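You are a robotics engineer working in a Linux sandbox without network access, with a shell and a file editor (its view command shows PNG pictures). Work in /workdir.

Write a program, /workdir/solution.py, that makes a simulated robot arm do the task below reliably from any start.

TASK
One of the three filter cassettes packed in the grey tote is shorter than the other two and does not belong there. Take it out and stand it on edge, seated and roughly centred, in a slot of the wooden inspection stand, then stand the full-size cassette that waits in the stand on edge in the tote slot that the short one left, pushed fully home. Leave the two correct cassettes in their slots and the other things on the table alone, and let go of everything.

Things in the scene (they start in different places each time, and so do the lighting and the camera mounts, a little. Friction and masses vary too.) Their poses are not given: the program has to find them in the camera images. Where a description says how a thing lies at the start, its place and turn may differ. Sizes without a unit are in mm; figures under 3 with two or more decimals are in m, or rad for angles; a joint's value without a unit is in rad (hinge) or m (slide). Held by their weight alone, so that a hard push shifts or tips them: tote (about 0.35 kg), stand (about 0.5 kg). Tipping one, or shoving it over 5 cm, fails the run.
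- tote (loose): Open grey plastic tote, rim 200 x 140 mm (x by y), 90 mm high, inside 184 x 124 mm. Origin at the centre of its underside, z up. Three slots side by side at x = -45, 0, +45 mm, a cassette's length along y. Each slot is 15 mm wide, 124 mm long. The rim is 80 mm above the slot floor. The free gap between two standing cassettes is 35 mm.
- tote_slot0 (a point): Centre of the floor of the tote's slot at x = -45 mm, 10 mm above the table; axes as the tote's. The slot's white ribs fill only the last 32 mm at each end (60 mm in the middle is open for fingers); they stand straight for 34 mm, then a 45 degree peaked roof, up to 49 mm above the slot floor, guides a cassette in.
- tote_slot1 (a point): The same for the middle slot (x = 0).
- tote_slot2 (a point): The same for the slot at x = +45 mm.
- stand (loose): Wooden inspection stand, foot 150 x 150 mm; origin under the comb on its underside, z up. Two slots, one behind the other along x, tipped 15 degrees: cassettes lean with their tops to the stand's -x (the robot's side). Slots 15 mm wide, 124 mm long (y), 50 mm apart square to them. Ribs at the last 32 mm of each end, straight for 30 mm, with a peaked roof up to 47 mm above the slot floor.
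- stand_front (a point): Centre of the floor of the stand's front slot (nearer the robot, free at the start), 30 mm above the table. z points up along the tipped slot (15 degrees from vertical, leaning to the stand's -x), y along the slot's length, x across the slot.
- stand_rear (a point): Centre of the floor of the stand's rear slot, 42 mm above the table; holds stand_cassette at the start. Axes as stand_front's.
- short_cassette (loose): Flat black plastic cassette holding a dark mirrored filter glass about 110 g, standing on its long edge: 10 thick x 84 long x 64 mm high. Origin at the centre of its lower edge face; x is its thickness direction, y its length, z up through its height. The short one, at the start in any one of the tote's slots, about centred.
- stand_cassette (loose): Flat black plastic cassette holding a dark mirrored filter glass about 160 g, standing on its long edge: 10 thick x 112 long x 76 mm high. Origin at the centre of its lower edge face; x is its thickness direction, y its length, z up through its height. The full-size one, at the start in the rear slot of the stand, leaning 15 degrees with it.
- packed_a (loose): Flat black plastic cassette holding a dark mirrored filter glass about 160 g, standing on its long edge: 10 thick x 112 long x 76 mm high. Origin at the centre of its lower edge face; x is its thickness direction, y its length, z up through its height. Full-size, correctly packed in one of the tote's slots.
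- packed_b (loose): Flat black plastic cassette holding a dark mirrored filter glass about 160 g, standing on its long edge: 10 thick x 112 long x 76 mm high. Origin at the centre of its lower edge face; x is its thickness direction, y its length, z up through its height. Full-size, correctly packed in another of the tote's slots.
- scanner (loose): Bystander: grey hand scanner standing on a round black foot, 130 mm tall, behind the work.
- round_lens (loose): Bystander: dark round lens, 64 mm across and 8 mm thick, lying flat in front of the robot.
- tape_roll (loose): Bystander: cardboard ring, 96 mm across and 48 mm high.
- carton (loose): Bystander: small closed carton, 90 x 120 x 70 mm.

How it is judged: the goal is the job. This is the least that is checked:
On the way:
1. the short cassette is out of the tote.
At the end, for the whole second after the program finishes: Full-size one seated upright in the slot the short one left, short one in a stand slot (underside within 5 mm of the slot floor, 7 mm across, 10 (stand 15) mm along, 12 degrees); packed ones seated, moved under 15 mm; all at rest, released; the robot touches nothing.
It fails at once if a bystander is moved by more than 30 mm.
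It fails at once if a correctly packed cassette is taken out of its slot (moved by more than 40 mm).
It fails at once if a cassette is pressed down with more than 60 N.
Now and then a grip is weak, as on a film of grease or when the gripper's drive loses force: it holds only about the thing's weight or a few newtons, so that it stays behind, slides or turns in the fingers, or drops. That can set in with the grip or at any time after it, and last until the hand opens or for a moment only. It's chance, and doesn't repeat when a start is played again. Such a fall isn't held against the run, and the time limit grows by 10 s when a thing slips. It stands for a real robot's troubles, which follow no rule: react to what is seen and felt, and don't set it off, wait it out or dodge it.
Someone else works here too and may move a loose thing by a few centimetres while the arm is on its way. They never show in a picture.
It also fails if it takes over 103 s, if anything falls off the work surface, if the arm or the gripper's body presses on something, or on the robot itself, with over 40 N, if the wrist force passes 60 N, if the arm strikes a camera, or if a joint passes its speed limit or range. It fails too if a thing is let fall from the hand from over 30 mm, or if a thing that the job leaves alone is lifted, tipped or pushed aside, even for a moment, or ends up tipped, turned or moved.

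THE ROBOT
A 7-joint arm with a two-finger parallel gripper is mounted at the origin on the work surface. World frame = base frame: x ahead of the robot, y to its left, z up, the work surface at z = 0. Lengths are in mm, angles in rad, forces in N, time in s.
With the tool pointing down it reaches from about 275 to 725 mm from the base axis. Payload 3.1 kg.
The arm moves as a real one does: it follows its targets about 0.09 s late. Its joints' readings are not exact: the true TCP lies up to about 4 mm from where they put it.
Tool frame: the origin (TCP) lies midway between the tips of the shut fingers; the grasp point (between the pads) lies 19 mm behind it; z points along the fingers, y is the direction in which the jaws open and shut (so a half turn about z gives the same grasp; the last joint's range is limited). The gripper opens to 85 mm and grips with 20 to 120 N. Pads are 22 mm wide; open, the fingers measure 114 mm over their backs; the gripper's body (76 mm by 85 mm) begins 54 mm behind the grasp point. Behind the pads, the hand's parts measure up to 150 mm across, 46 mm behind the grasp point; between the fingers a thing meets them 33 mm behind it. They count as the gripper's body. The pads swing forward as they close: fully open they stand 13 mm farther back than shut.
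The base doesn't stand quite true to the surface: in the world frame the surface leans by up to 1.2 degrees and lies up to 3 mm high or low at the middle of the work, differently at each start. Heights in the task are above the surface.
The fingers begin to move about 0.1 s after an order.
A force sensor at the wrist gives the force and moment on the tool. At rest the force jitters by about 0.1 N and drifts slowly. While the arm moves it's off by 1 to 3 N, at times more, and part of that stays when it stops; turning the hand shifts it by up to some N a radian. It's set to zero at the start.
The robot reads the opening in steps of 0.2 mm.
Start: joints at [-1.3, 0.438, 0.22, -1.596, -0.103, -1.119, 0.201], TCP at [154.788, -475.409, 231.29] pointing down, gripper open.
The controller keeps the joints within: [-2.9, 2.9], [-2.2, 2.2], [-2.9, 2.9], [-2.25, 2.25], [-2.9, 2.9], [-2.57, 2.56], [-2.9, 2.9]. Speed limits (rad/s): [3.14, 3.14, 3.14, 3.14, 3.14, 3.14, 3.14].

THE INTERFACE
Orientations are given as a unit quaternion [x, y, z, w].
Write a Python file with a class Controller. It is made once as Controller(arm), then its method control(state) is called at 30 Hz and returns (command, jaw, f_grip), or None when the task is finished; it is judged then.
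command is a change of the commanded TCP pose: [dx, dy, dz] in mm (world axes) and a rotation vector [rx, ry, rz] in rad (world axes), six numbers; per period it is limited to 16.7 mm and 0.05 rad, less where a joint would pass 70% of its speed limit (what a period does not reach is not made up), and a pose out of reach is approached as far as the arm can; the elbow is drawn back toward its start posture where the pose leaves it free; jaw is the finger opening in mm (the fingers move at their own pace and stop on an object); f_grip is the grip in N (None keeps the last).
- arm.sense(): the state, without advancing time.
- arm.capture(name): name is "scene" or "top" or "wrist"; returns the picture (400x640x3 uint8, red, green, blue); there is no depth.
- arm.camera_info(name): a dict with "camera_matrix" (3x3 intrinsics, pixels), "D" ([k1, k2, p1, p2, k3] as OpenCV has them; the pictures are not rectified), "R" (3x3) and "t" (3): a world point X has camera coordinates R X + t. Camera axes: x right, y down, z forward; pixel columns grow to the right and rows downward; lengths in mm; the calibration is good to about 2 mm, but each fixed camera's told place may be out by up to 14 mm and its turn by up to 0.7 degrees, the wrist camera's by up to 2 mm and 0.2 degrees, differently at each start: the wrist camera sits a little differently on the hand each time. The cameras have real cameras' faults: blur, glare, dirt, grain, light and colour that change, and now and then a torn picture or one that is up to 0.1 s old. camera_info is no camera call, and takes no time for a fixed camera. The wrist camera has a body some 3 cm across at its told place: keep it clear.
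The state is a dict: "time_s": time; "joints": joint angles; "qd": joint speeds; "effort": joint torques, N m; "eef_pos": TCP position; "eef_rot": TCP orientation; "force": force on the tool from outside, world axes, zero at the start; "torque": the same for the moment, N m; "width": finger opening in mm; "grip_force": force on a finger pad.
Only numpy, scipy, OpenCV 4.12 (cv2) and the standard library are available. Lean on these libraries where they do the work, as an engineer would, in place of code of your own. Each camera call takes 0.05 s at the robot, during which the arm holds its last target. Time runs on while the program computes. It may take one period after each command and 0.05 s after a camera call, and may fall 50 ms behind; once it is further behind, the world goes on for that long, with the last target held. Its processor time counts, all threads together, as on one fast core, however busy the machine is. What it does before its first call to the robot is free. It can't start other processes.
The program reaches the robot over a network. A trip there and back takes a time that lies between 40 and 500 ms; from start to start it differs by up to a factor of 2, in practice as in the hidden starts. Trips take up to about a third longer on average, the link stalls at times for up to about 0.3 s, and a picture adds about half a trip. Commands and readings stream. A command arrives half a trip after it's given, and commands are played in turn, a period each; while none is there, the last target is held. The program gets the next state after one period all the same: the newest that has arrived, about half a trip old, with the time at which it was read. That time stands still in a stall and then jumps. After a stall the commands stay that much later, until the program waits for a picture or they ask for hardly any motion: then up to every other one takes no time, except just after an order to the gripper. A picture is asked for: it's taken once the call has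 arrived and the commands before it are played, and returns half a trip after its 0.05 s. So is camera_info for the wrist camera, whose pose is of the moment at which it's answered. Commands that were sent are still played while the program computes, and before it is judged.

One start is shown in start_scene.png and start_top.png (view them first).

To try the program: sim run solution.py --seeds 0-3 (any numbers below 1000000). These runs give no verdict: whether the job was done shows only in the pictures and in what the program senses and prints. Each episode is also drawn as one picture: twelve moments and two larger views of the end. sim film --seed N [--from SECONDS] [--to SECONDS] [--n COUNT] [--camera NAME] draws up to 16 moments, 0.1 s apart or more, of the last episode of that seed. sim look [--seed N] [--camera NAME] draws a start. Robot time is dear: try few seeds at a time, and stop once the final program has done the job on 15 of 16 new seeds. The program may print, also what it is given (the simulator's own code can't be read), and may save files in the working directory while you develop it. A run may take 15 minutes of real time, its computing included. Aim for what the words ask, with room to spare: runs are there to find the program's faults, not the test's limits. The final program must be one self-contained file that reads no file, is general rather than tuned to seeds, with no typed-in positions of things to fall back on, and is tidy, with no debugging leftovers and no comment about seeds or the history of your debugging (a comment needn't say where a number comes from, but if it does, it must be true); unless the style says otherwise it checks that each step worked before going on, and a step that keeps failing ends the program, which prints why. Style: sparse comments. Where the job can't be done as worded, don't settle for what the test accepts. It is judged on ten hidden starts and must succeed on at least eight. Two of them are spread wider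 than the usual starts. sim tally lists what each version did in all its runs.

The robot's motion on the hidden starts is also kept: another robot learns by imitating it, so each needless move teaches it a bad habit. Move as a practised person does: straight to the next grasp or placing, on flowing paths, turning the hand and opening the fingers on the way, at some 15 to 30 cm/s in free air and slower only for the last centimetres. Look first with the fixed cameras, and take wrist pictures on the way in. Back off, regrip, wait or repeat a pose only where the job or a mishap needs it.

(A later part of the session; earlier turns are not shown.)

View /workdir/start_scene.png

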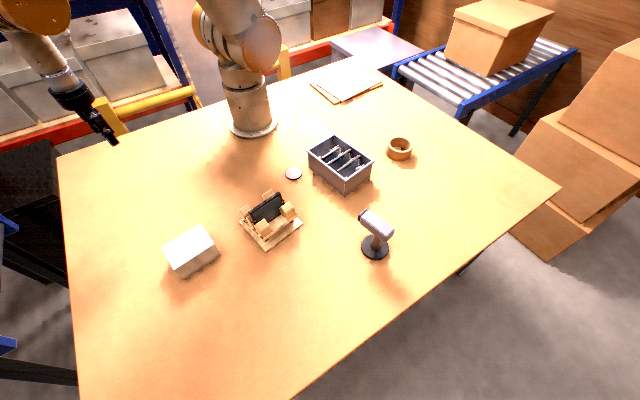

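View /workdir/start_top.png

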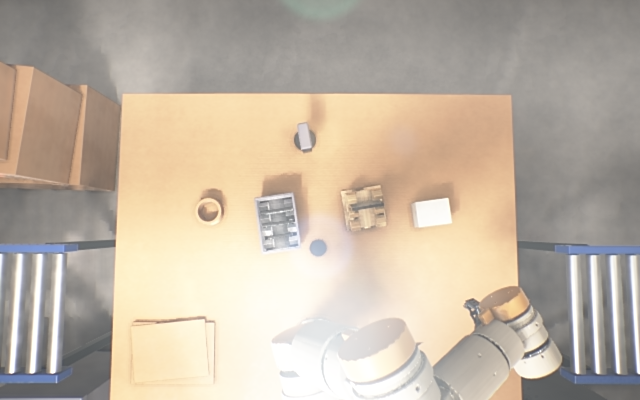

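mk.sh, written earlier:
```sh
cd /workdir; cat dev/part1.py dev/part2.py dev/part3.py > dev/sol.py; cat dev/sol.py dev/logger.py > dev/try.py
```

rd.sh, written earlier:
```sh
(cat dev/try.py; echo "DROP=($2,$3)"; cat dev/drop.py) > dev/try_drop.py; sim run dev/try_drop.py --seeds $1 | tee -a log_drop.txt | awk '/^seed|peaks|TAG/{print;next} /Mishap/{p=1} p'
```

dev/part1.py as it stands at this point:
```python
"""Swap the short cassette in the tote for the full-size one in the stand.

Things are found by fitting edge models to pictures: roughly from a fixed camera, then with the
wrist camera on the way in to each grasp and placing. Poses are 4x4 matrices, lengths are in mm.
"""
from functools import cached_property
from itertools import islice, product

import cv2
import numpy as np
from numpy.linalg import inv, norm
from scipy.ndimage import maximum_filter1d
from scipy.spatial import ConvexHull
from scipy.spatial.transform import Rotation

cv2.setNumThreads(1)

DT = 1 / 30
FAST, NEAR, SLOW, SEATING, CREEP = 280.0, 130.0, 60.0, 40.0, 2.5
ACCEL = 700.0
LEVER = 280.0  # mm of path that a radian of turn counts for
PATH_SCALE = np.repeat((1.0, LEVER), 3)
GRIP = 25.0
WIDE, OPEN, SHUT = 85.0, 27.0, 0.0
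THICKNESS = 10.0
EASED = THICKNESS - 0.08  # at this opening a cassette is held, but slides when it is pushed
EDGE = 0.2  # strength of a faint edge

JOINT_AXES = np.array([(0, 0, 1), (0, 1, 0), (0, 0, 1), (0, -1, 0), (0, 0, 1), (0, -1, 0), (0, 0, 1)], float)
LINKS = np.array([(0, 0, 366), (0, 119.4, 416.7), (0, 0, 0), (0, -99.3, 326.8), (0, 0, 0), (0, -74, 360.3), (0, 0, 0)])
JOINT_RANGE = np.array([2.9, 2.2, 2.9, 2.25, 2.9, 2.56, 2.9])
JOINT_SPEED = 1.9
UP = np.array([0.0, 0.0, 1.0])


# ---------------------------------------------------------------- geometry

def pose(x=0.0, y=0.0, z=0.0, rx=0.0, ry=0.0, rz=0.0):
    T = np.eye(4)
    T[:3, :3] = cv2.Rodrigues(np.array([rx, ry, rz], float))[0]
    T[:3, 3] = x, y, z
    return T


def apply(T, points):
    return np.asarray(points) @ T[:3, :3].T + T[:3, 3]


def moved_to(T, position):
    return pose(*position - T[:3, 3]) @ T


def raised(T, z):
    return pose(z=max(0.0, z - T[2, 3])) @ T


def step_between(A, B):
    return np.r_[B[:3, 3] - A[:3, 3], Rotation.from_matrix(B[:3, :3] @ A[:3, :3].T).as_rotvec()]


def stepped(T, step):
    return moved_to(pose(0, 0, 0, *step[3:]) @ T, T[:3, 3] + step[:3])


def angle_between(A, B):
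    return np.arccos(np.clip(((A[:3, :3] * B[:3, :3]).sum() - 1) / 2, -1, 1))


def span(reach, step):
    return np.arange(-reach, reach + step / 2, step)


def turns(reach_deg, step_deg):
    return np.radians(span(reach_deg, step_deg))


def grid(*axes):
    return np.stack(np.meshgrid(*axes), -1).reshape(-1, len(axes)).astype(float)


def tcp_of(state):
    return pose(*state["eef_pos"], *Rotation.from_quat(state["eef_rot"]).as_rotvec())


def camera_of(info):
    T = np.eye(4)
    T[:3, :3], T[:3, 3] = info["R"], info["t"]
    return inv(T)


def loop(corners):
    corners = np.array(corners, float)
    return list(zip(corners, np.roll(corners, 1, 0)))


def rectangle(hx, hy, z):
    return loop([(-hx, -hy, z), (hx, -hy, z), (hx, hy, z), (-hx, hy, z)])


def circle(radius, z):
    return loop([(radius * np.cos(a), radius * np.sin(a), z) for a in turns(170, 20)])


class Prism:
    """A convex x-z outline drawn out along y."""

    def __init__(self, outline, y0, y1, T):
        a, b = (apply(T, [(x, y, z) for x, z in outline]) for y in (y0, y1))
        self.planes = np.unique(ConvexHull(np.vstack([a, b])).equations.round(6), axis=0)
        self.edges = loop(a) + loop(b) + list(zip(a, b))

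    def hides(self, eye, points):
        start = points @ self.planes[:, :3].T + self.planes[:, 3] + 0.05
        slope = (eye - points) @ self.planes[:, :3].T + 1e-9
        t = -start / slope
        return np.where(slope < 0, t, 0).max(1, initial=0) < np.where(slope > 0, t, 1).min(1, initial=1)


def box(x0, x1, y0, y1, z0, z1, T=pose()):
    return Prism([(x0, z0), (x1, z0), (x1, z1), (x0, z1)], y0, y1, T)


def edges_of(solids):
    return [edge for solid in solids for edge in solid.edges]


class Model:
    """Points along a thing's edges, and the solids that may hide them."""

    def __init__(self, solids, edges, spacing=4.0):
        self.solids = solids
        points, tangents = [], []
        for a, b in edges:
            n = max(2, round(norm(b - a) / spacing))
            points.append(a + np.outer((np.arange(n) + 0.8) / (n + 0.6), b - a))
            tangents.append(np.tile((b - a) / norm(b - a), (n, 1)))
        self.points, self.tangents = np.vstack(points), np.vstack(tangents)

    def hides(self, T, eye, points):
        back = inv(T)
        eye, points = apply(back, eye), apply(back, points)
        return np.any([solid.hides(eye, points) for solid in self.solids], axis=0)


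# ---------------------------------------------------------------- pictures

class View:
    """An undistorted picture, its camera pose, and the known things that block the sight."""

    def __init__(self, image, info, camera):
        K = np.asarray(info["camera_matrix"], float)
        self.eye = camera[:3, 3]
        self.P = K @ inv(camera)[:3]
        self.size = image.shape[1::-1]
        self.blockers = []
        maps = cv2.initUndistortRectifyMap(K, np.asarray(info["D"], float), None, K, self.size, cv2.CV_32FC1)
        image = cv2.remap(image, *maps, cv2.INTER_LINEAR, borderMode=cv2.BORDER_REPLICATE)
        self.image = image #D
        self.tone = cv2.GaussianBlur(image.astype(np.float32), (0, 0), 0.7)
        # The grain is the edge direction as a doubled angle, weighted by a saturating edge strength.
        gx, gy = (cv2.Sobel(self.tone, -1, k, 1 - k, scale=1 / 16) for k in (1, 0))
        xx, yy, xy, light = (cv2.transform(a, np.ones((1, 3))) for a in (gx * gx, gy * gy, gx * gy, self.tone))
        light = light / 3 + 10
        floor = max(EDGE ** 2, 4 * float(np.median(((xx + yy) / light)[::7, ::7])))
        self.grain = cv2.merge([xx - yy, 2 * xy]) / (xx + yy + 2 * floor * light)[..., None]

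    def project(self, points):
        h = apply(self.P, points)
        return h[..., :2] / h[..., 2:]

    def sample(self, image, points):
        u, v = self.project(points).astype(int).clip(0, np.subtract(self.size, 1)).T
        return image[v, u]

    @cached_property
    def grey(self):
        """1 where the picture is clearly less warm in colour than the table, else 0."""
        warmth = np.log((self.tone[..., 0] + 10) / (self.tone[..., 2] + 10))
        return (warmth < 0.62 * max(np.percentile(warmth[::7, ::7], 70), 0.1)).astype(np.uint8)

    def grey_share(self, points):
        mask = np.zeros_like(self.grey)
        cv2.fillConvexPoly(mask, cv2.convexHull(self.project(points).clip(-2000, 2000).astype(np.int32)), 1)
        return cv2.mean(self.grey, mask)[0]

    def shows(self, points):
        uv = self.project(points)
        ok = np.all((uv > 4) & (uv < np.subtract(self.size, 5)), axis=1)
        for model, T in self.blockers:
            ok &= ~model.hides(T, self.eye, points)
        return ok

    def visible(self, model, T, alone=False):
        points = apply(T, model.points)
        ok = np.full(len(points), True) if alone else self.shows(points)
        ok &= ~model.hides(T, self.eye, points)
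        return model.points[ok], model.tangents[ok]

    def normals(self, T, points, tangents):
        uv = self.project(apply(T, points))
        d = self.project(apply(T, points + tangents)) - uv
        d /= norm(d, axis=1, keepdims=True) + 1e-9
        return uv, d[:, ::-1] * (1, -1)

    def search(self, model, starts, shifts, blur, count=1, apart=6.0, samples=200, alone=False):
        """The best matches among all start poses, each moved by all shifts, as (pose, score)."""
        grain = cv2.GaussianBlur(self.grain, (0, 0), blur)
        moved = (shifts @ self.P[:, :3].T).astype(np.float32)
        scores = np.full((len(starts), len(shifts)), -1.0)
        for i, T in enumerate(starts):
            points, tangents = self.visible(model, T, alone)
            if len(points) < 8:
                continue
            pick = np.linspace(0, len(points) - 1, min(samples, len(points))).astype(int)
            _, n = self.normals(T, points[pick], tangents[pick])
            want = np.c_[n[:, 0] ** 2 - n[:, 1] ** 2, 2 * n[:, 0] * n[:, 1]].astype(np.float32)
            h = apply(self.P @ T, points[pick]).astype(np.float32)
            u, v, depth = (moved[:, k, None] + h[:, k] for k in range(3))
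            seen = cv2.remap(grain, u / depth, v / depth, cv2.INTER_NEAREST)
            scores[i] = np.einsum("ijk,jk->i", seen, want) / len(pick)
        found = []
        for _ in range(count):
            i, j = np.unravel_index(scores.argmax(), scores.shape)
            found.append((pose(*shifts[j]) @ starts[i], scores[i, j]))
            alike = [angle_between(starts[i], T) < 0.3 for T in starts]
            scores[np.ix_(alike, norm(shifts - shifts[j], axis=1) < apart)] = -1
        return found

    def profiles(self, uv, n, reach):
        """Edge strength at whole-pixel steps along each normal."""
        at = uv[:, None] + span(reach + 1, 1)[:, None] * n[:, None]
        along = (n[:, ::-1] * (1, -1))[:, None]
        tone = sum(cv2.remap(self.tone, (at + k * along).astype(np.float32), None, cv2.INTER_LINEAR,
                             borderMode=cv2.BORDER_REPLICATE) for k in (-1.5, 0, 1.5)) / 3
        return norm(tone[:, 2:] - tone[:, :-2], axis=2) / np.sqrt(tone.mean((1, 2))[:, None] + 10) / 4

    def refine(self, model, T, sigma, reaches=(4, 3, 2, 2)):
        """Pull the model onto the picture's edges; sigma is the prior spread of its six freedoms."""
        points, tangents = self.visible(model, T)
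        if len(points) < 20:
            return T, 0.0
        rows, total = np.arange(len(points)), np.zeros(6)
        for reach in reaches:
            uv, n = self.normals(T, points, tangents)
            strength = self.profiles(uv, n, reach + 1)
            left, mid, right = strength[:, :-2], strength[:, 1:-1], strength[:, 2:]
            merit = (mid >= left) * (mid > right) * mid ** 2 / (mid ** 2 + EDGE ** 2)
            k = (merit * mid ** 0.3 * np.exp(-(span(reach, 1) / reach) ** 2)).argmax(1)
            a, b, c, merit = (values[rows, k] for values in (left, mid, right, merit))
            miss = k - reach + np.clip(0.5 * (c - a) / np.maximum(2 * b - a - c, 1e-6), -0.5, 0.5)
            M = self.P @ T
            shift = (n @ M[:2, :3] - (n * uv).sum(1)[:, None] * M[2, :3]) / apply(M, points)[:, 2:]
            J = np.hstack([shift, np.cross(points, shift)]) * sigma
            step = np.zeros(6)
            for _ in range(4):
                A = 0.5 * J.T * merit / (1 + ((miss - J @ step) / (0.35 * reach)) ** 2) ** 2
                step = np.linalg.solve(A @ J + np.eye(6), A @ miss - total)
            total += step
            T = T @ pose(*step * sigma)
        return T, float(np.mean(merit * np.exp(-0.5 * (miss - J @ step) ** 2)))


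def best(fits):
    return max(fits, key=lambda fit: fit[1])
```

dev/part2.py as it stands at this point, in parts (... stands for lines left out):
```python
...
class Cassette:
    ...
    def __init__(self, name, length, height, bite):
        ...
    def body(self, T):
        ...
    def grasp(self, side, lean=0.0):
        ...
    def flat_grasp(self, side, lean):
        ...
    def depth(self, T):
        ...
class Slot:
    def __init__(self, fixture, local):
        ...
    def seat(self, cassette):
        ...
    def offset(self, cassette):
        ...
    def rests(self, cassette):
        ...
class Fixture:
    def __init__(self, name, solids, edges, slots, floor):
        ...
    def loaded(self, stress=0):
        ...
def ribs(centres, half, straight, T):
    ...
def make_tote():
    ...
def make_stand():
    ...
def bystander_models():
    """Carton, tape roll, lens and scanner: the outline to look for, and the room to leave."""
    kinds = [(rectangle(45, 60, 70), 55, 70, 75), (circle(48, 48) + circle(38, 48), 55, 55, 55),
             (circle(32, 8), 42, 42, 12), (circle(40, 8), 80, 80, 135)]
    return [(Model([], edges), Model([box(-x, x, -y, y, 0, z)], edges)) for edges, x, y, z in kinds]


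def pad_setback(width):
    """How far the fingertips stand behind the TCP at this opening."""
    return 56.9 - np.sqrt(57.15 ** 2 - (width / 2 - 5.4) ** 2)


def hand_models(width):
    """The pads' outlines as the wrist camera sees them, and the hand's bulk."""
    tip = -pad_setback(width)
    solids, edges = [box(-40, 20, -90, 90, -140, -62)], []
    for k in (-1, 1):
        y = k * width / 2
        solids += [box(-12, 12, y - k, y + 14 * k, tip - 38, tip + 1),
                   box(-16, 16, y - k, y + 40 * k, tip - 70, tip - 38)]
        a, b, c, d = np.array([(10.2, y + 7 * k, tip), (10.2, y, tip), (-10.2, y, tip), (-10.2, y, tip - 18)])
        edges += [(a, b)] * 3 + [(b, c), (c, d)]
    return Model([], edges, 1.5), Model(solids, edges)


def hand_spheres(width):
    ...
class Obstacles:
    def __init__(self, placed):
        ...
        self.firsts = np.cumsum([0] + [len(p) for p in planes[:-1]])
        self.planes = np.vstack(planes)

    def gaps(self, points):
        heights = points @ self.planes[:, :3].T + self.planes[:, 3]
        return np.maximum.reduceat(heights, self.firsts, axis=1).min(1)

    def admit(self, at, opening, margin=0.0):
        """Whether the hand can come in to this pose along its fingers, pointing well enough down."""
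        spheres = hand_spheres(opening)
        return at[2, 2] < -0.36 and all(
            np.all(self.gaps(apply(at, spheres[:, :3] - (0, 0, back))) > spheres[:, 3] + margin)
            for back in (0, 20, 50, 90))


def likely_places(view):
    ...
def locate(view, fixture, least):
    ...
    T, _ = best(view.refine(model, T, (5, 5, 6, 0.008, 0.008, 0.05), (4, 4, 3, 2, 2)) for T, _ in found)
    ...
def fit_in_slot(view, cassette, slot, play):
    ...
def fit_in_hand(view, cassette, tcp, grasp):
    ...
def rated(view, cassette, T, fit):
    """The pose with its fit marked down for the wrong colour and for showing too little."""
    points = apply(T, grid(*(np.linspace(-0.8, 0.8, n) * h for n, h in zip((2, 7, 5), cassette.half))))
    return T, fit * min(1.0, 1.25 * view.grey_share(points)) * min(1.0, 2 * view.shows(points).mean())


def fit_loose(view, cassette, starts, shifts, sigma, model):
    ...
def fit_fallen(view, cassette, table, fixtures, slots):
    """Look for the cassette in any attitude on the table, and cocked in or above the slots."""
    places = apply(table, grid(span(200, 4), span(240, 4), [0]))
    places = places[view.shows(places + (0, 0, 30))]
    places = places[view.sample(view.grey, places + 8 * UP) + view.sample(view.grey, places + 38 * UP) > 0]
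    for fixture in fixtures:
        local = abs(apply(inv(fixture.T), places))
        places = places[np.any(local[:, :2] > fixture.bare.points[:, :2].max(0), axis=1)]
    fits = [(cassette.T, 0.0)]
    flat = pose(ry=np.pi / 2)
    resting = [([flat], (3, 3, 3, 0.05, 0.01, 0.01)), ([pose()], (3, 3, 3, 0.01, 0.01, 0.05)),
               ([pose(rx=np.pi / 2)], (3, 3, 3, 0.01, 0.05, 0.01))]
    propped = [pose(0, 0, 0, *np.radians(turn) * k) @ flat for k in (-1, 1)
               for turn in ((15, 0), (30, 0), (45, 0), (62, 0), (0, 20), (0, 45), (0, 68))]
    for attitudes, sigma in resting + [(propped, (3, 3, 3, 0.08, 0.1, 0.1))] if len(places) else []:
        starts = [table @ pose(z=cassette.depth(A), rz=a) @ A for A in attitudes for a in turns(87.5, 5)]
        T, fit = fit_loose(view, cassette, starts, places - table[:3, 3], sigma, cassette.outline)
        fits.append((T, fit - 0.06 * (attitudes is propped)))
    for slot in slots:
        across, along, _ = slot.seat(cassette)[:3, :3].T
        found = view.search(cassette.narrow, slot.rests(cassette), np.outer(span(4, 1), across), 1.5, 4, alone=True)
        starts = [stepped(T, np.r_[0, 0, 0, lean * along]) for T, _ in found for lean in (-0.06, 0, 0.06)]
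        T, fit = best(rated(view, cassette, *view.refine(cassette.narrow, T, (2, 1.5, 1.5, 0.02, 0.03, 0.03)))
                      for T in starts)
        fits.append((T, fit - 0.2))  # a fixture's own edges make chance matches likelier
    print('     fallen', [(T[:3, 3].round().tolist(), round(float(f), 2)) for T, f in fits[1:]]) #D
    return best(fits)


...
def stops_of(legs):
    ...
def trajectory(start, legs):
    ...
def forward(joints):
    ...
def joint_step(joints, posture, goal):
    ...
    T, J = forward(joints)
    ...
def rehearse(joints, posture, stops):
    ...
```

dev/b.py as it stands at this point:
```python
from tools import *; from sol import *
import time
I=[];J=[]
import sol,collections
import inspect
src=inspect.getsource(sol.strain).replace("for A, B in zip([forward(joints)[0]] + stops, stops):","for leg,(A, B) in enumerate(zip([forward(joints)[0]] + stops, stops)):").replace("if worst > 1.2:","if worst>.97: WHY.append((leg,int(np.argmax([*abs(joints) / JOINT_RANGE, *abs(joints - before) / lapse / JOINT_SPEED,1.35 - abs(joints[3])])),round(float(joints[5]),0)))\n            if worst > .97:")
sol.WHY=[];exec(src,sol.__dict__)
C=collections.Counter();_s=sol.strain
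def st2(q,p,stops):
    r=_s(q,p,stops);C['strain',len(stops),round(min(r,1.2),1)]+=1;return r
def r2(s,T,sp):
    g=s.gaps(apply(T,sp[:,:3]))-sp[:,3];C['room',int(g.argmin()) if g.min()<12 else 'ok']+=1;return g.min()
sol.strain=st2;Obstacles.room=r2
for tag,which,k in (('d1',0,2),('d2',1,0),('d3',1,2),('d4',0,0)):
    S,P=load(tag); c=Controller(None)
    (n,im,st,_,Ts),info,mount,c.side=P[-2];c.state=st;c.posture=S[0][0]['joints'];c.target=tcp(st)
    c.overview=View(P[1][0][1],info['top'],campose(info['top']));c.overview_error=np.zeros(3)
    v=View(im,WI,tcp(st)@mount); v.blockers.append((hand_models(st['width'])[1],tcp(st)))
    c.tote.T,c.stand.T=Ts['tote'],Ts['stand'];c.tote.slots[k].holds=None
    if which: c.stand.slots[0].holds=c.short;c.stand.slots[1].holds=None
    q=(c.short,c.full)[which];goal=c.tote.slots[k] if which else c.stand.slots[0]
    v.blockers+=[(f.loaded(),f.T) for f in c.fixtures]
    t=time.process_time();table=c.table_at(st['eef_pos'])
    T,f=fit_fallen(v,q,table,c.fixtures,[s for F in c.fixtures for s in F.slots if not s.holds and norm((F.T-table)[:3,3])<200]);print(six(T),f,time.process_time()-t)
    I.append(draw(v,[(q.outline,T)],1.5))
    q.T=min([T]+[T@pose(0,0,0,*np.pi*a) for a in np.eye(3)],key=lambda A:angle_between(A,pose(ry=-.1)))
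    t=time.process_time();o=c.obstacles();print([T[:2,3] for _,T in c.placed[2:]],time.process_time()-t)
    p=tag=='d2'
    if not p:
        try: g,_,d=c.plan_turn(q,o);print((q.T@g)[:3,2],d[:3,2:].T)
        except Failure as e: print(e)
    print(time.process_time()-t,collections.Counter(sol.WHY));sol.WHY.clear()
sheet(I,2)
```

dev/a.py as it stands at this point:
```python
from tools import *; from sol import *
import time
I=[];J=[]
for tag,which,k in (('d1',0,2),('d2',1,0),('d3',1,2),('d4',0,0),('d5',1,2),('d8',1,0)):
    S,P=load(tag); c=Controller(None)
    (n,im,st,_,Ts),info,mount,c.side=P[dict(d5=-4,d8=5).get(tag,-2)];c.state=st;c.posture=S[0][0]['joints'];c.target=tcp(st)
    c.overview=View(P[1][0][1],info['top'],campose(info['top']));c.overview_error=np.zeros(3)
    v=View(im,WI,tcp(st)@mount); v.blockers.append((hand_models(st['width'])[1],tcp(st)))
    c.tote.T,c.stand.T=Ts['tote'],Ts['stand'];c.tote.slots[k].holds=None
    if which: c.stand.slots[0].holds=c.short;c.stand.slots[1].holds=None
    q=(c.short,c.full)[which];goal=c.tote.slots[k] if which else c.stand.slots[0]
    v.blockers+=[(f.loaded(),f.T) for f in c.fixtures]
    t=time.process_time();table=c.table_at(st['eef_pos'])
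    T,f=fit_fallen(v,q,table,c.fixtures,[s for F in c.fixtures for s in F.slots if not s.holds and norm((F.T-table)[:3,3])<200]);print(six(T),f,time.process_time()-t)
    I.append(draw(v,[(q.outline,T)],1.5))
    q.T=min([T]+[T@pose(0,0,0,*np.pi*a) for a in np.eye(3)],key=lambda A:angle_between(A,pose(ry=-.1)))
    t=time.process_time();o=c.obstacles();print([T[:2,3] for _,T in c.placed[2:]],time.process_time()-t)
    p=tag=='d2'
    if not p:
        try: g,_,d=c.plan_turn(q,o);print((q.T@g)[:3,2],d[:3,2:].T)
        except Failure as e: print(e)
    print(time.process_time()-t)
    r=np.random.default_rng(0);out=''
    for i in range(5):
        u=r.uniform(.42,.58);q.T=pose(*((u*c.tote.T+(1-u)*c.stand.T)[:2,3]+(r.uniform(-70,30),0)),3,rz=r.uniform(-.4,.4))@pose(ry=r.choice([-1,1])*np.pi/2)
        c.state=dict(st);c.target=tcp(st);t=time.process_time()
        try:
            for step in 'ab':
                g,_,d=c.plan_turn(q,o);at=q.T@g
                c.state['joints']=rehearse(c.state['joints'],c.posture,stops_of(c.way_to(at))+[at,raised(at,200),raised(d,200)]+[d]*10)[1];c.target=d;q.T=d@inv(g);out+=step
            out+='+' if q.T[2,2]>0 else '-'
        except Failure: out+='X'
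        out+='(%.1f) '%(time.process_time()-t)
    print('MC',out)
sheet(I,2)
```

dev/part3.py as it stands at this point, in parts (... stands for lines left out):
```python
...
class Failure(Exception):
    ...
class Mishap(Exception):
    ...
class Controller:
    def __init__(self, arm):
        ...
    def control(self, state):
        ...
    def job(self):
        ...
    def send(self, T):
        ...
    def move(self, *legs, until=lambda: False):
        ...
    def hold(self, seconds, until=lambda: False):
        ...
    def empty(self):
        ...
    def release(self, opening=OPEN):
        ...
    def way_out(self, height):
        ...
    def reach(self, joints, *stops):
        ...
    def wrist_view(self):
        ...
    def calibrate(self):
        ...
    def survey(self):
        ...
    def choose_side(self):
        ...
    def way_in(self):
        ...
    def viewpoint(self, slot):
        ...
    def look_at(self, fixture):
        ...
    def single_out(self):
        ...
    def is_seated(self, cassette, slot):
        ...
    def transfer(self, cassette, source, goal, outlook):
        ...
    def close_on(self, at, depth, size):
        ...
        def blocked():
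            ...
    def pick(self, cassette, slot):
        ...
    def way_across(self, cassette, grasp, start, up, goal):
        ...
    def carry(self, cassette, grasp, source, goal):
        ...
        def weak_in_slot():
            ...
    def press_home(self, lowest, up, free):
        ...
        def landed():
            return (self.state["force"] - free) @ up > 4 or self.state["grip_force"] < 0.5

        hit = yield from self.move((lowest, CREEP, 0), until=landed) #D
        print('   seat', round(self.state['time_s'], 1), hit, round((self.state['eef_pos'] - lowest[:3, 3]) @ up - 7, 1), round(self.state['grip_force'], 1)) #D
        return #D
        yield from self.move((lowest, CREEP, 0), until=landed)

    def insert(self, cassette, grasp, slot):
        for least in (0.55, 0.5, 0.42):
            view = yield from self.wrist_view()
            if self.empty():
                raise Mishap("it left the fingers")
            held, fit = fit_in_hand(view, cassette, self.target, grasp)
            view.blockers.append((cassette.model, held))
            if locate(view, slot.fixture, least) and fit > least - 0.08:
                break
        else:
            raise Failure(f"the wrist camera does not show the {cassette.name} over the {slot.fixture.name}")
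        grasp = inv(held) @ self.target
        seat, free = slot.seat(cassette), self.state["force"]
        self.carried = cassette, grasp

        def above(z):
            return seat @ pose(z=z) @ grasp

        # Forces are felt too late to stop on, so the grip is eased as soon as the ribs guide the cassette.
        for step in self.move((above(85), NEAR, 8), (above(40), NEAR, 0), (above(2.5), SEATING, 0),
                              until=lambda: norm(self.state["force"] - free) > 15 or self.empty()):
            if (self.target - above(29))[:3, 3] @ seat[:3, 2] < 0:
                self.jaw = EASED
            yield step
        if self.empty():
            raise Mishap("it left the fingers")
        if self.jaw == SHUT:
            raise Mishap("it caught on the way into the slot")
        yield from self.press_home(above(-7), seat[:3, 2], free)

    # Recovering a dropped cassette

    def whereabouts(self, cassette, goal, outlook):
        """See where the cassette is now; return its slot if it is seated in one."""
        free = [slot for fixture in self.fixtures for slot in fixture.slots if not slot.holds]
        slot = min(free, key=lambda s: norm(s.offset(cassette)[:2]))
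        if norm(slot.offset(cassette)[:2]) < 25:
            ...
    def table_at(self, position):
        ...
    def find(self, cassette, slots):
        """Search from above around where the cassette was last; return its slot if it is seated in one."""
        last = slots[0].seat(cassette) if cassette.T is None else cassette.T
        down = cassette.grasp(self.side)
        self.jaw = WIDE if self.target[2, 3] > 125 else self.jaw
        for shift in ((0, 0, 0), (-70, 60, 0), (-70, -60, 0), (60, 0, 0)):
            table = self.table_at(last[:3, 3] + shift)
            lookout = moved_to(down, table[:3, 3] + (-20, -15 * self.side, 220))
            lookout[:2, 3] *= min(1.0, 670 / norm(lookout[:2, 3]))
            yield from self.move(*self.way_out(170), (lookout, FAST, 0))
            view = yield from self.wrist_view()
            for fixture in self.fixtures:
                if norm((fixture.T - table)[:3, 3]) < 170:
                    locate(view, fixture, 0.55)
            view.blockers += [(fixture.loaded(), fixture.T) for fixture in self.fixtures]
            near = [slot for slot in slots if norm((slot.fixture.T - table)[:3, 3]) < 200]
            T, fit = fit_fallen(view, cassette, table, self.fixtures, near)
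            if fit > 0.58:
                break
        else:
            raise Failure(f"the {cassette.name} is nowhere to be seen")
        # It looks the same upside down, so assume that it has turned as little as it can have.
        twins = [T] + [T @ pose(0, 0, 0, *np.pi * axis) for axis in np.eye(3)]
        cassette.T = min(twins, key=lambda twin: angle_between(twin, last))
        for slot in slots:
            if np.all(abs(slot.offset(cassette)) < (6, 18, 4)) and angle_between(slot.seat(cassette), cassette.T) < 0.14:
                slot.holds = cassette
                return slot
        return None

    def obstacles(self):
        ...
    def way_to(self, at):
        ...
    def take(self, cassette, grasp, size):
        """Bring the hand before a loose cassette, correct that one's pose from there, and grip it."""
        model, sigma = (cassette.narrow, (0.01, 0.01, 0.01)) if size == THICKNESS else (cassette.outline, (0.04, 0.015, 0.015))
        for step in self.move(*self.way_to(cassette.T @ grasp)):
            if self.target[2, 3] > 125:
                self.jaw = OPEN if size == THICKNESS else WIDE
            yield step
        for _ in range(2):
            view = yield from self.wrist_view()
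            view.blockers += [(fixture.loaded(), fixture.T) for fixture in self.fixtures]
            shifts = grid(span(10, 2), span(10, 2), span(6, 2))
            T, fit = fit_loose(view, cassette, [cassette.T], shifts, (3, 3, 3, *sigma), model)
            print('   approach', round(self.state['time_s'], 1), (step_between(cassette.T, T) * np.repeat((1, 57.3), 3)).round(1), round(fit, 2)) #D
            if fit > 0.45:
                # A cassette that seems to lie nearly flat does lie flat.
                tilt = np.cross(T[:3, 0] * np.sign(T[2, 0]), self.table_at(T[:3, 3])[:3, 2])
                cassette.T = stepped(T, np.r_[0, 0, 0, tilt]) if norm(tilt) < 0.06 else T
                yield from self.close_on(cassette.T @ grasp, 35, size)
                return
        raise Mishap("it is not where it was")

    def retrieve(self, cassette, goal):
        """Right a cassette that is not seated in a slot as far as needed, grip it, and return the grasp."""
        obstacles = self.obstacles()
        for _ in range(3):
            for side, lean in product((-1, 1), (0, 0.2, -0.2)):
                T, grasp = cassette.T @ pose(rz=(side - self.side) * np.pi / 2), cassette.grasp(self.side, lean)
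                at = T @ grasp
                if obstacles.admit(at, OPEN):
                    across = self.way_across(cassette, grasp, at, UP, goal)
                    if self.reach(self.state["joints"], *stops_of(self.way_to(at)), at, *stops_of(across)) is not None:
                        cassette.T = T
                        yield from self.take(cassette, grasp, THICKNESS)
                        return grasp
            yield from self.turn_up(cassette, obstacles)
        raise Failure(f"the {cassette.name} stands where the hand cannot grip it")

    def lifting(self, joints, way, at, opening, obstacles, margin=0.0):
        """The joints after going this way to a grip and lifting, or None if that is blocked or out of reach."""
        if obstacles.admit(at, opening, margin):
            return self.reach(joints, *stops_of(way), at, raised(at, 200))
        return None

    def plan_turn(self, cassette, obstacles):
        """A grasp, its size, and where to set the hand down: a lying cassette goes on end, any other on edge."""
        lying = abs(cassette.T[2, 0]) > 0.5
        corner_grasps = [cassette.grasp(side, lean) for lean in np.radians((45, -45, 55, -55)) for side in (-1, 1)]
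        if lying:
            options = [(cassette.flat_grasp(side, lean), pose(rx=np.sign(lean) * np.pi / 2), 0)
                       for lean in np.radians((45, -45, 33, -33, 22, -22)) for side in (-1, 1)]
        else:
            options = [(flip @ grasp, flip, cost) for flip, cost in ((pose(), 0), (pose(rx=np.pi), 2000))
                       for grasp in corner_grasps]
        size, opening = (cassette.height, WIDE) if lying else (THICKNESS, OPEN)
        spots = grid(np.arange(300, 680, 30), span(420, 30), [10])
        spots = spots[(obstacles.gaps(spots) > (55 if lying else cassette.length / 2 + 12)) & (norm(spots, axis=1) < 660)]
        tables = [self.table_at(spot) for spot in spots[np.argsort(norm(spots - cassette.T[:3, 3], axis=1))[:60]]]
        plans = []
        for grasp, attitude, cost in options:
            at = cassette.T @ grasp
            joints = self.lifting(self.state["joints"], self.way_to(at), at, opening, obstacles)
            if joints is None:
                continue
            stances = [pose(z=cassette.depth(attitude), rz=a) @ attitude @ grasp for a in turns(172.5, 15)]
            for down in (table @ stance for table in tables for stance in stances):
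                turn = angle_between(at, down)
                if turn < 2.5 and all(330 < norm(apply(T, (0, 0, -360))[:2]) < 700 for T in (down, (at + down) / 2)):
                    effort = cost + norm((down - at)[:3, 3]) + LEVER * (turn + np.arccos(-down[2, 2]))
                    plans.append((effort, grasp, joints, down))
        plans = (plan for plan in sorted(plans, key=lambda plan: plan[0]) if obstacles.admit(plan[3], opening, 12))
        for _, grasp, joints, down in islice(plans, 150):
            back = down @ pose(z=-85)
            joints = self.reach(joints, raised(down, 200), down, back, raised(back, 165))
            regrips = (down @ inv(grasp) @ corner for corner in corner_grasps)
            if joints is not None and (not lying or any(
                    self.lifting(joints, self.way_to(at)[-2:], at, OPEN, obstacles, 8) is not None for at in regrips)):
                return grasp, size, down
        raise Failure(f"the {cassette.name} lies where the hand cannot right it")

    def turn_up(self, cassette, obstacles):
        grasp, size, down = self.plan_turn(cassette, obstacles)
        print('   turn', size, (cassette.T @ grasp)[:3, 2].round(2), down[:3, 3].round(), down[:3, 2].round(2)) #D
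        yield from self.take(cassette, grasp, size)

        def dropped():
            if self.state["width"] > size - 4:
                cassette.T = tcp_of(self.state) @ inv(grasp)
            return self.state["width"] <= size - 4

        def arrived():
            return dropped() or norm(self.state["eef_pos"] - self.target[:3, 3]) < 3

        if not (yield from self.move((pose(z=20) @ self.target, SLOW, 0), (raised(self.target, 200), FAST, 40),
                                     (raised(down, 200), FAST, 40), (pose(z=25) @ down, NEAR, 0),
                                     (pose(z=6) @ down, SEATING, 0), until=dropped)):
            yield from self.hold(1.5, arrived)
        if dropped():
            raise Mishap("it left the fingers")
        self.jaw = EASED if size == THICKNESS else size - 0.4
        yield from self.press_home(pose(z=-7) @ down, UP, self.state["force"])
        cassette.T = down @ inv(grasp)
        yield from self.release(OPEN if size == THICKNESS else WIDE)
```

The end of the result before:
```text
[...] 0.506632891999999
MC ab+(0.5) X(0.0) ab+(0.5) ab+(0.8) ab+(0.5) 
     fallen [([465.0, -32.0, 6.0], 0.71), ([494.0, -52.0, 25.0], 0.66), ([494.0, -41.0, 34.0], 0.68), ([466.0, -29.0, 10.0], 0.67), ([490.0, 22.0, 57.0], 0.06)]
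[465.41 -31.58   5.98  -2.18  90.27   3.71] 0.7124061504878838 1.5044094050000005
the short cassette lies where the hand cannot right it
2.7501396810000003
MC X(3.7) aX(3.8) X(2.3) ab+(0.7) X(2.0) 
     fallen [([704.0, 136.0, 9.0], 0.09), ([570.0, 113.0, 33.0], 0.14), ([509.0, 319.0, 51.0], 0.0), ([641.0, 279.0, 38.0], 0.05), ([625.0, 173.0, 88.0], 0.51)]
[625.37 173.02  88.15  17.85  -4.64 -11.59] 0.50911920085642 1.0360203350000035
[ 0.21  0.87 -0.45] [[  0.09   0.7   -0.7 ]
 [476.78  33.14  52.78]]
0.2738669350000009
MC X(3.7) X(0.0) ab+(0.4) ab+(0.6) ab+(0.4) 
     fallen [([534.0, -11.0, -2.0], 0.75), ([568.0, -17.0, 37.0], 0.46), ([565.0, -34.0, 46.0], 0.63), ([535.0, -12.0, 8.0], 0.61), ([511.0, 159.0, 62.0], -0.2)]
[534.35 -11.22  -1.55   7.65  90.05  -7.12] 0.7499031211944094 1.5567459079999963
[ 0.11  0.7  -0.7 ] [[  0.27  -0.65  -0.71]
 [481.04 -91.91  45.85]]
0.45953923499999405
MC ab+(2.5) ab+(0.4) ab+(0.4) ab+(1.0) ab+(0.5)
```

```bash
cd /workdir; python3 - <<'E'
s=open('dev/part1.py').read()
s=s.replace('''    def grey_share(self, points):
''','''    def grey_shares(self, points):
        """How much is grey within the points' outline, and how much in a band around it."""
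''').replace("        return cv2.mean(self.grey, mask)[0]\n","        band = cv2.dilate(mask, None, iterations=14) - cv2.dilate(mask, None, iterations=3)\n        return cv2.mean(self.grey, mask)[0], cv2.mean(self.grey, band)[0]\n")
open('dev/part1.py','w').write(s)
s=open('dev/part2.py').read()
s=s.replace("view.grey_share(points)","view.grey_shares(points)[0]")
s=s.replace("        fits.append((T, fit - 0.06 * (attitudes is propped)))","        _, unexplained = view.grey_shares(apply(T, cassette.outline.points))\n        fits.append((T, fit * (1 - unexplained) - 0.06 * (attitudes is propped)))")
open('dev/part2.py','w').write(s)
E
sh dev/mk.sh; sed -i 's/range(5)/range(0)/' dev/a.py; OMP_NUM_THREADS=1 python3 dev/a.py | grep fallen; sh dev/rd.sh 8 1 0.1 0.15; sh dev/rd.sh 17 0 0.1 -0.15
```

```text
     fallen [([554.0, 15.0, -0.0], 0.76), ([579.0, -3.0, 31.0], 0.42), ([580.0, 9.0, 40.0], 0.48), ([554.0, 12.0, 12.0], 0.59), ([579.0, 125.0, 74.0], -0.2)]
     fallen [([363.0, 24.0, 1.0], 0.1), ([562.0, -61.0, 32.0], 0.95), ([562.0, -50.0, 48.0], 0.9), ([384.0, -4.0, 26.0], 0.12), ([517.0, 132.0, 74.0], 0.14)]
     fallen [([826.0, 51.0, 4.0], 0.15), ([685.0, 147.0, 32.0], 0.15), ([702.0, 233.0, 60.0], 0.12), ([679.0, 148.0, 32.0], 0.14), ([635.0, 194.0, 65.0], 0.69)]
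     fallen [([465.0, -32.0, 6.0], 0.71), ([494.0, -52.0, 25.0], 0.32), ([494.0, -41.0, 34.0], 0.33), ([466.0, -29.0, 10.0], 0.67), ([490.0, 22.0, 57.0], 0.06)]
     fallen [([704.0, 136.0, 9.0], 0.06), ([570.0, 113.0, 33.0], 0.07), ([509.0, 319.0, 51.0], 0.0), ([641.0, 279.0, 38.0], -0.01), ([625.0, 173.0, 88.0], 0.51)]
     fallen [([534.0, -11.0, -2.0], 0.75), ([568.0, -17.0, 37.0], 0.3), ([565.0, -34.0, 46.0], 0.42), ([535.0, -12.0, 8.0], 0.6), ([511.0, 159.0, 62.0], -0.2)]
seed 8: ran (71.28 s, 3.65 s of it while the program computed)
  peaks (forces smoothed over 0.04 s; joint_speed as a share of its limit): {'wrist_N': 20.27, 'joint_speed': 0.58}
    TAG 445652
    Mishap with the full-size cassette: it left the fingers.
    23.5333 [551. -45. 187.]
         fallen [([528.0, -39.0, -1.0], 0.74), ([563.0, -38.0, 32.0], 0.3), ([500.0, -48.0, 50.0], 0.1), ([529.0, -39.0, 8.0], 0.66), ([511.0, 159.0, 62.0], -0.2), ([616.0, -208.0, 75.0], -0.16)]
       turn 76 [-0.03 -0.37 -0.93] [545.   6.  49.] [ 0.56  0.74 -0.37]
       approach 30.6 [-0.8 -2.2 -0.7 -0.8 -0.  -0.2] 0.77
       grip 32.6 75.1 32 [-1.7 -1.3  4.9]
       seat 39.9 True 2.7 12.8
       turn 10.0 [ 0.45 -0.35 -0.82] [528. -29.  54.] [ 0.31  0.76 -0.57]
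       approach 45.6 [-3.6 -7.6 -2.8  0.5  0.4 -0.4] 0.62
       grip 47.7 9.6 31 [-3.5  0.8  6.9]
       seat 55.1 True 2.4 4.2
       approach 59.4 [-1.8 -1.6  7.8  0.4  0.6 -0.1] 0.76
       grip 61.4 9.4 30 [-0.7  1.3 -1.6]
         hand ([0.4, -0.0, 0.1], 0.67) ([0.7, -6.9, 1.0], 0.77)
       tote [-0.1 -0.5 -0.1] [559.5, 146.2, -3.6] [0.1 0.3 9.3] 0.79
       seat 66.8 True 5.8 6.7
       tote [-1.5 -0.6  0.2] [558.1, 145.4, -3.3] [-0.2  0.9  9.5] 0.74
         slot full- [ 0.9  0.1 -0. ] [1.29 0.55]
    Done: both cassettes are seen seated.
seed 8 drawn, picture: /workdir/pics/film_31_8.png
1 run
seed 17: ran (21.32 s, 4.62 s of it while the program computed)
  peaks (forces smoothed over 0.04 s; joint_speed as a share of its limit): {'wrist_N': 3.21, 'joint_speed': 0.39}
    TAG 343320
    Mishap with the short cassette: it left the fingers.
    12.5667 [511.   9. 182.]
       stand [ 5.5 -3.2  1.5] [525.1, -146.7, 3.4] [ 1.  -0.2  3.4] 0.67
         fallen [([484.0, 29.0, -0.0], 0.61), ([465.0, 28.0, 31.0], 0.2), ([488.0, -8.0, 39.0], 0.24), ([486.0, 28.0, 21.0], 0.63), ([560.0, 107.0, 127.0], -0.07), ([491.0, -100.0, 77.0], -0.2)]
    Giving up: the short cassette lies where the hand cannot right it.
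seed 17 drawn, picture: /workdir/pics/film_32_17.png
1 run
```

```bash
cd /workdir; cp data/r_343320.pkl data/r_d9.pkl; python3 - <<'E'
s=open('dev/a.py').read()
import re
s=re.sub(r"for tag,which,k in .*","for tag,which,k in (('d9',0,1),):",s).replace("d8=5","d8=5,d9=-1").replace("    q=(c.short","    locate(v,c.stand,.55)\n    q=(c.short")
s=s.replace("    r=np.random","""    for T in (q.T,pose(484,29,2)@pose(rz=np.arctan2(q.T[1,1],q.T[0,1])-np.pi/2)@pose(ry=np.pi/2)):
      q.T=T;print(T[:3])
      for l in (45,33,22,10,0,-10,-22,-33,-45):
        print(l,[(int(o.admit(at,85)),round(rehearse(st['joints'],c.posture,stops_of(c.way_to(at))+[at])[0],2).item()) for sd in(-1,1) for at in [T@q.flat_grasp(sd,np.radians(l))]])
    r=np.random""")
open('dev/b.py','w').write(s)
E
OMP_NUM_THREADS=1 python3 dev/b.py
```

View /workdir/pics/a.png

```text
   stand [ 5.5 -3.2  1.5] [525.1, -146.7, 3.4] [ 1.  -0.2  3.4] 0.67
     fallen [([484.0, 29.0, -0.0], 0.61), ([512.0, 38.0, 31.0], 0.29), ([512.0, 33.0, 40.0], 0.35), ([487.0, 28.0, 16.0], 0.71), ([560.0, 107.0, 127.0], -0.07), ([491.0, -100.0, 77.0], -0.2)]
[487.43  28.04  15.97   3.47  68.14   4.93] 0.7081147243532366 1.250570703
[array([ 480., -390.]), array([460., 390.]), array([390.,  35.]), array([760., -55.])] 0.15478850000000022
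the short cassette lies where the hand cannot right it
0.1623082640000002
[[  0.37  -0.04   0.93 487.43]
 [  0.1    1.    -0.    28.04]
 [ -0.92   0.09   0.37  15.97]]
45 [(0, 1.25), (0, 0.97)]
33 [(0, 1.29), (0, 0.97)]
22 [(0, 1.34), (0, 0.97)]
10 [(0, 1.38), (0, 0.97)]
0 [(0, 0.97), (0, 1.36)]
-10 [(0, 1.37), (0, 1.35)]
-22 [(0, 1.02), (0, 1.28)]
-33 [(0, 0.87), (0, 1.25)]
-45 [(0, 0.82), (0, 1.24)]
[[  0.    -0.04   1.   484.  ]
 [  0.     1.     0.04  29.  ]
 [ -1.     0.     0.     2.  ]]
45 [(0, 1.04), (0, 1.42)]
33 [(0, 1.01), (0, 1.33)]
22 [(0, 0.95), (0, 1.34)]
10 [(0, 0.87), (0, 1.33)]
0 [(0, 0.86), (0, 1.34)]
-10 [(0, 0.85), (0, 1.34)]
-22 [(0, 0.82), (0, 1.34)]
-33 [(0, 0.78), (0, 1.3)]
-45 [(0, 0.75), (0, 1.32)]
MC
```

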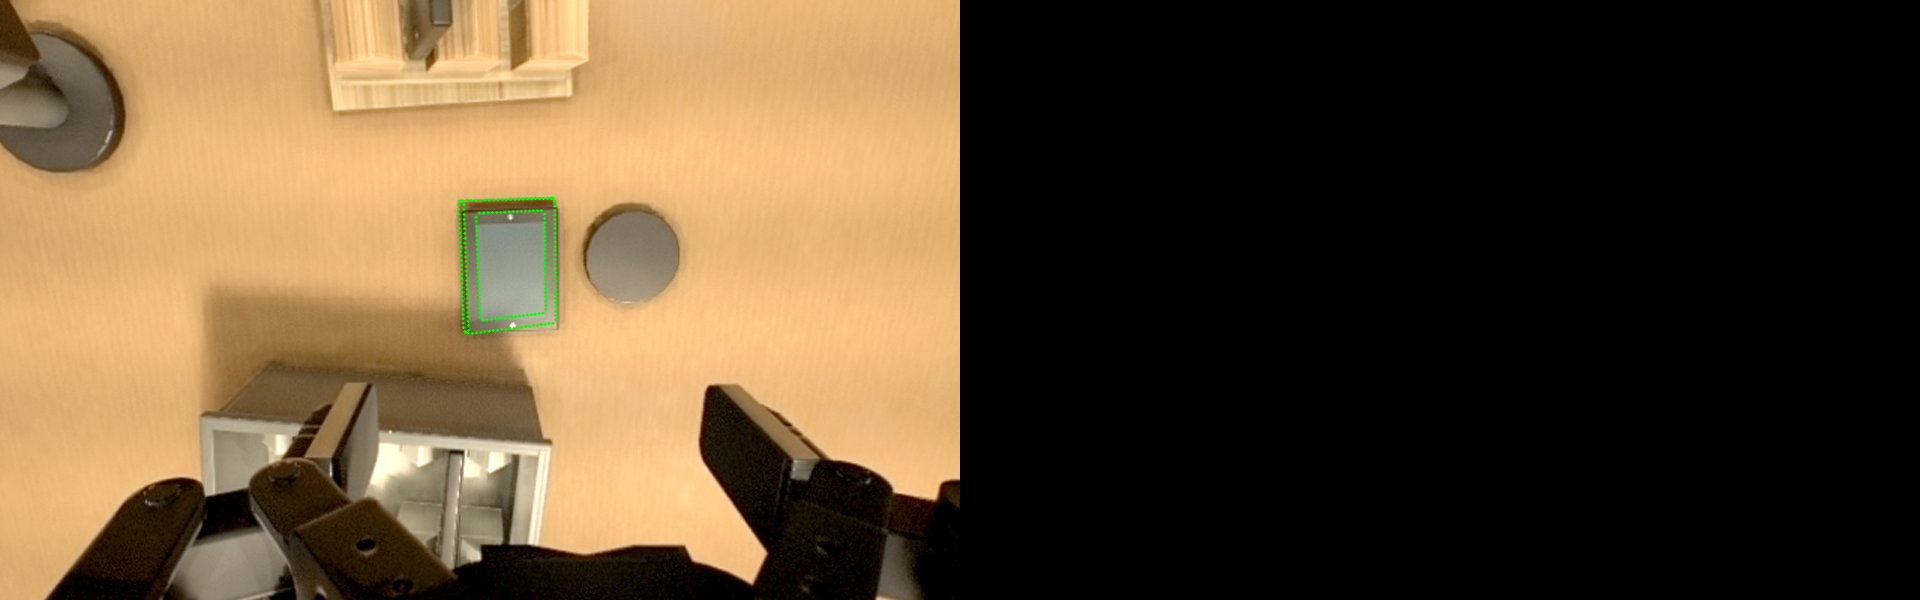

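```bash
cd /workdir; python3 - <<'E'
s=open('dev/part2.py').read()
s=s.replace("        _, unexplained = view.grey_shares(apply(T, cassette.outline.points))\n        fits.append((T, fit * (1 - unexplained) - 0.06 * (attitudes is propped)))",
"""        points = apply(T, cassette.outline.points)
        fit *= 1 - view.grey_shares(points)[1]
        if attitudes is not propped:
            fits.append((T, fit))
        elif Obstacles([(fixture.bare, fixture.T) for fixture in fixtures]).gaps(points).min() < 6:
            fits.append((T, fit - 0.06))""")
s=s.replace("(circle(32, 8), 42, 42, 12)","(circle(32, 8), 34, 34, 8)")
s=s.replace("def hand_models(",'''def opening_for(size):
    return max(OPEN, size + 9)


def hand_models(''').replace("def admit(self, at, opening, margin=0.0):","def admit(self, at, size, margin=0.0):").replace("hand_spheres(opening)","hand_spheres(opening_for(size))").replace("Whether the hand can come in to this pose along its fingers, pointing well enough down.","Whether the hand, opened for this size, can come in to the pose and points well enough down.")
open('dev/part2.py','w').write(s)
s=open('dev/part3.py').read()
s=s.replace("OPEN if size == THICKNESS else WIDE","opening_for(size)").replace("size, opening = (cassette.height, WIDE) if lying else (THICKNESS, OPEN)","size = cassette.height if lying else THICKNESS")
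s=s.replace("admit(at, OPEN)","admit(at, THICKNESS)").replace("at, OPEN, obstacles","at, THICKNESS, obstacles").replace("at, opening, obstacles","at, size, obstacles").replace("admit(at, opening,","admit(at, size,").replace("plan[3], opening,","plan[3], size,")
s=s.replace("""        model, sigma = (cassette.narrow, (0.01, 0.01, 0.01)) if size == THICKNESS else (cassette.outline, (0.04, 0.015, 0.015))
""","""        if size == THICKNESS:
            model, sigma, rise = cassette.narrow, (2, 1, 1, 0.01, 0.01, 0.01), 0
        else:
            model, sigma, rise = cassette.outline, (3, 3, 3, 0.04, 0.015, 0.015), 4
""").replace("span(6, 2))\n            T, fit = fit_loose(view, cassette, [cassette.T], shifts, (3, 3, 3, *sigma), model)","span(rise, 2))\n            T, fit = fit_loose(view, cassette, [cassette.T], shifts, sigma, model)")
s=s.replace("if fit > 0.58:","if fit > 0.56:")
i=s.index("    def insert("); j=s.index("    # Recovering")
s=s[:i]+'''    def aim(self, cassette, grasp, fixture):
        """Measure the fixture and the grasp in one picture, and return the grasp."""
        for least in (0.55, 0.5, 0.42):
            view = yield from self.wrist_view()
            if self.empty():
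                raise Mishap("it left the fingers")
            held, fit = fit_in_hand(view, cassette, self.target, grasp)
            view.blockers.append((cassette.model, held))
            if locate(view, fixture, least) and fit > least - 0.08:
                return inv(held) @ self.target
        raise Failure(f"the wrist camera does not show the {cassette.name} over the {fixture.name}")

    def insert(self, cassette, grasp, slot):
        def above(z):
            return slot.seat(cassette) @ pose(z=z) @ grasp

        def caught():
            return norm(self.state["force"] - free) > 15 and slot.offset(cassette)[2] > 30

        for _ in range(3):
            grasp = yield from self.aim(cassette, grasp, slot.fixture)
            self.carried = cassette, grasp
            up, free = slot.seat(cassette)[:3, 2], self.state["force"]
            # Forces are felt too late to stop on, so the grip is eased as soon as the ribs guide the cassette.
            for step in self.move((above(85), NEAR, 8), (above(40), NEAR, 0), (above(2.5), SEATING, 0),
                                  until=lambda: caught() or self.empty()):
                if (self.target - above(29))[:3, 3] @ up < 0:
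                    self.jaw = EASED
                yield step
            if self.empty():
                raise Mishap("it left the fingers")
            if norm((self.target - above(0))[:3, 3]) < 3:
                yield from self.press_home(above(-7), up, free)
                return
            self.jaw = SHUT
            yield from self.move((above(103), NEAR, 0))
        raise Failure(f"the {cassette.name} keeps catching on the {slot.fixture.name}")

'''+s[j:]
open('dev/part3.py','w').write(s)
E
sh dev/mk.sh
(cat dev/try.py; cat <<'E'

_D=Controller
class Controller(_D):
    def survey(s):
        _D.survey(s); k=1 if s.tote.T[1,3]>0 else -1
        s.tote.T=pose(25*k,35*k)@s.tote.T@pose(rz=.12); s.stand.T=pose(35*k,-30*k)@s.stand.T@pose(rz=-.12)
E
) > dev/try_moved.py; sim run dev/try_moved.py --seeds 14-15 | tee -a log_drop.txt;  sh dev/rd.sh 17 0 0.1 -0.15
```

```text
seed 14: ran (36.21 s, 1.92 s of it while the program computed)
  peaks (forces smoothed over 0.04 s; joint_speed as a share of its limit): {'wrist_N': 18.34, 'joint_speed': 0.26}
  printed:
    TAG 80641
    pads [-2.02 -0.37 -0.98] 0.92
    top tote [ 638. -107.] 0.51 0.27
    top stand [652. 220.] 0.41 0.22
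    side -1 1.012
    side 1 0.844
       tote [31.2 13.3 -1.8] [637.8, -118.9, -1.8] [ 0.3 -0.3 12.1] 0.64
       shortness [-0.34  0.75 -0.46]
       grip 10.6 9.4 29 [-0.5  0.3 -0.9]
         hand ([-0.3, -0.0, -0.1], 0.69) ([-2.4, -2.0, -2.4], 0.8)
       stand [ 32.9 -42.7  -3.3] [650.0, 207.4, -5.2] [-0.3 -0.2  7.1] 0.69
       seat 18.7 True 0.3 4.1
       stand [ 1.6 -0.7  0.3] [651.7, 207.0, -4.9] [-0.3 -0.5  7. ] 0.71
         slot short [-2.7  0.2 -0. ] [1.34 0.56]
         slot full- [-2.4 -0.3 -0.1] [1.24 0.48]
       grip 24.4 9.6 32 [-0.1  0.5 -1.4]
         hand ([-0.1, 0.0, 0.3], 0.82) ([0.1, 0.8, 0.5], 0.85)
       tote [-1.6 -2.2 -2.2] [636.7, -121.3, -4.0] [-0.5 -0.5 11.4] 0.68
       seat 31.4 True 1.6 5.0
       tote [1.7 1.9 3. ] [638.0, -119.1, -1.0] [ 0.4 -0.2 12.1] 0.68
         slot full- [-1.1  0.7  0. ] [1.33 0.54]
    Done: both cassettes are seen seated.
seed 15: ran (39.38 s, 2.42 s of it while the program computed)
  peaks (forces smoothed over 0.04 s; joint_speed as a share of its limit): {'wrist_N': 20.36, 'joint_speed': 0.25}
  printed:
    TAG 128075
    pads [-0.91 -2.64 -1.73] 0.91
    top tote [560. 279.] 0.47 0.26
    top stand [ 548. -103.] 0.35 0.18
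    side -1 0.976
    side 1 0.949
       tote [-22.5 -43.6  -2.9] [556.5, 274.0, -2.9] [  0.6  -0.1 -16.2] 0.71
       shortness [ 0.02 -0.04 -0.49]
       tote [0.8 4.8 3.6] [558.7, 278.3, 0.7] [  1.8   0.  -15.9] 0.68
       shortness [ 0.69 -0.51 -1.01]
       grip 13.2 10.0 4 [-1.6 -1.6 -1. ]
         hand ([0.1, -0.0, -0.0], 0.51) ([-4.7, -1.5, -1.1], 0.8)
       stand [-38.8  18.6  -3.3] [549.8, -105.6, -6.1] [ 0.7 -0.2 -5.7] 0.72
       seat 22.3 True -3.3 4.2
       stand [ 1.1  0.7 -0.5] [551.0, -105.0, -6.6] [ 0.8 -0.3 -5.8] 0.76
         slot short [-4.6  2.7 -0. ] [1.36 0.58]
         slot full- [-2.3  3.1 -0.1] [1.36 0.57]
       grip 27.5 9.6 29 [-0.8 -1.6 -1.1]
         hand ([-0.8, -0.0, 0.0], 0.72) ([-1.0, -0.6, 0.6], 0.83)
       tote [-0.2 -4.4 -3.5] [557.3, 274.2, -2.9] [  1.6   0.  -16.1] 0.65
       seat 34.9 True 1.5 5.4
       tote [0.2 0.8 1.3] [557.7, 274.9, -1.6] [  2.    0.8 -16. ] 0.66
         slot full- [-0.7 -0.1 -0.1] [1.5  0.65]
    Done: both cassettes are seen seated.
seed 14 drawn, picture: /workdir/pics/film_34_14.png
seed 15 drawn, picture: /workdir/pics/film_34_15.png
2 run
seed 17: ran (54.23 s, 5.52 s of it while the program computed)
  peaks (forces smoothed over 0.04 s; joint_speed as a share of its limit): {'wrist_N': 15.34, 'joint_speed': 0.59}
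    TAG 343320
    Mishap with the short cassette: it left the fingers.
    12.375 [509.   2. 182.]
       stand [ 5.9 -2.7  2.3] [524.9, -147.1, 3.7] [0.5 0.1 3.4] 0.7
         fallen [([484.0, 3.0, 0.0], 0.65), ([459.0, -14.0, 38.0], 0.07), ([467.0, -16.0, 42.0], 0.22), ([575.0, 197.0, 43.0], -0.2), ([491.0, -100.0, 76.0], -0.2)]
       turn 64 [ 0.11 -0.36 -0.93] [301.   4.  43.] [ 0.12  0.92 -0.37]
       approach 20.3 [ 0.7 -4.4 -1.7 -0.9 -0.3 -0.3] 0.7
       grip 22.4 63.3 32 [-0.6  0.4 11.7]
       seat 32.4 True -3.0 12.5
       turn 10.0 [-0.7  0.1 -0.7] [328. -44.  49.] [ 0.09 -0.7  -0.71]
       approach 38.1 [ 0.4 -3.7 -3.5 -0.1  0.2  0.7] 0.3
       approach 39.4 [-4.6 -3.7 -5.   0.   0.4  0.6] 0.29
    Mishap with the short cassette: it is not where it was.
    39.3583 [300.  -0.  45.]
         fallen [([402.0, 28.0, 4.0], 0.18), ([104.0, -5.0, 40.0], 0.2), ([113.0, 6.0, 40.0], 0.09)]
         fallen [([400.0, 27.0, 5.0], 0.16), ([101.0, 11.0, 41.0], 0.24), ([105.0, 7.0, 51.0], 0.14)]
         fallen [([404.0, 21.0, 4.0], 0.17), ([105.0, 0.0, 40.0], 0.23), ([108.0, 0.0, 50.0], 0.19)]
         fallen [([402.0, 29.0, 3.0], 0.23), ([285.0, -1.0, 30.0], 0.28), ([301.0, -6.0, 44.0], 0.31)]
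    Giving up: the short cassette is nowhere to be seen.
seed 17 drawn, picture: /workdir/pics/film_35_17.png
1 run
```

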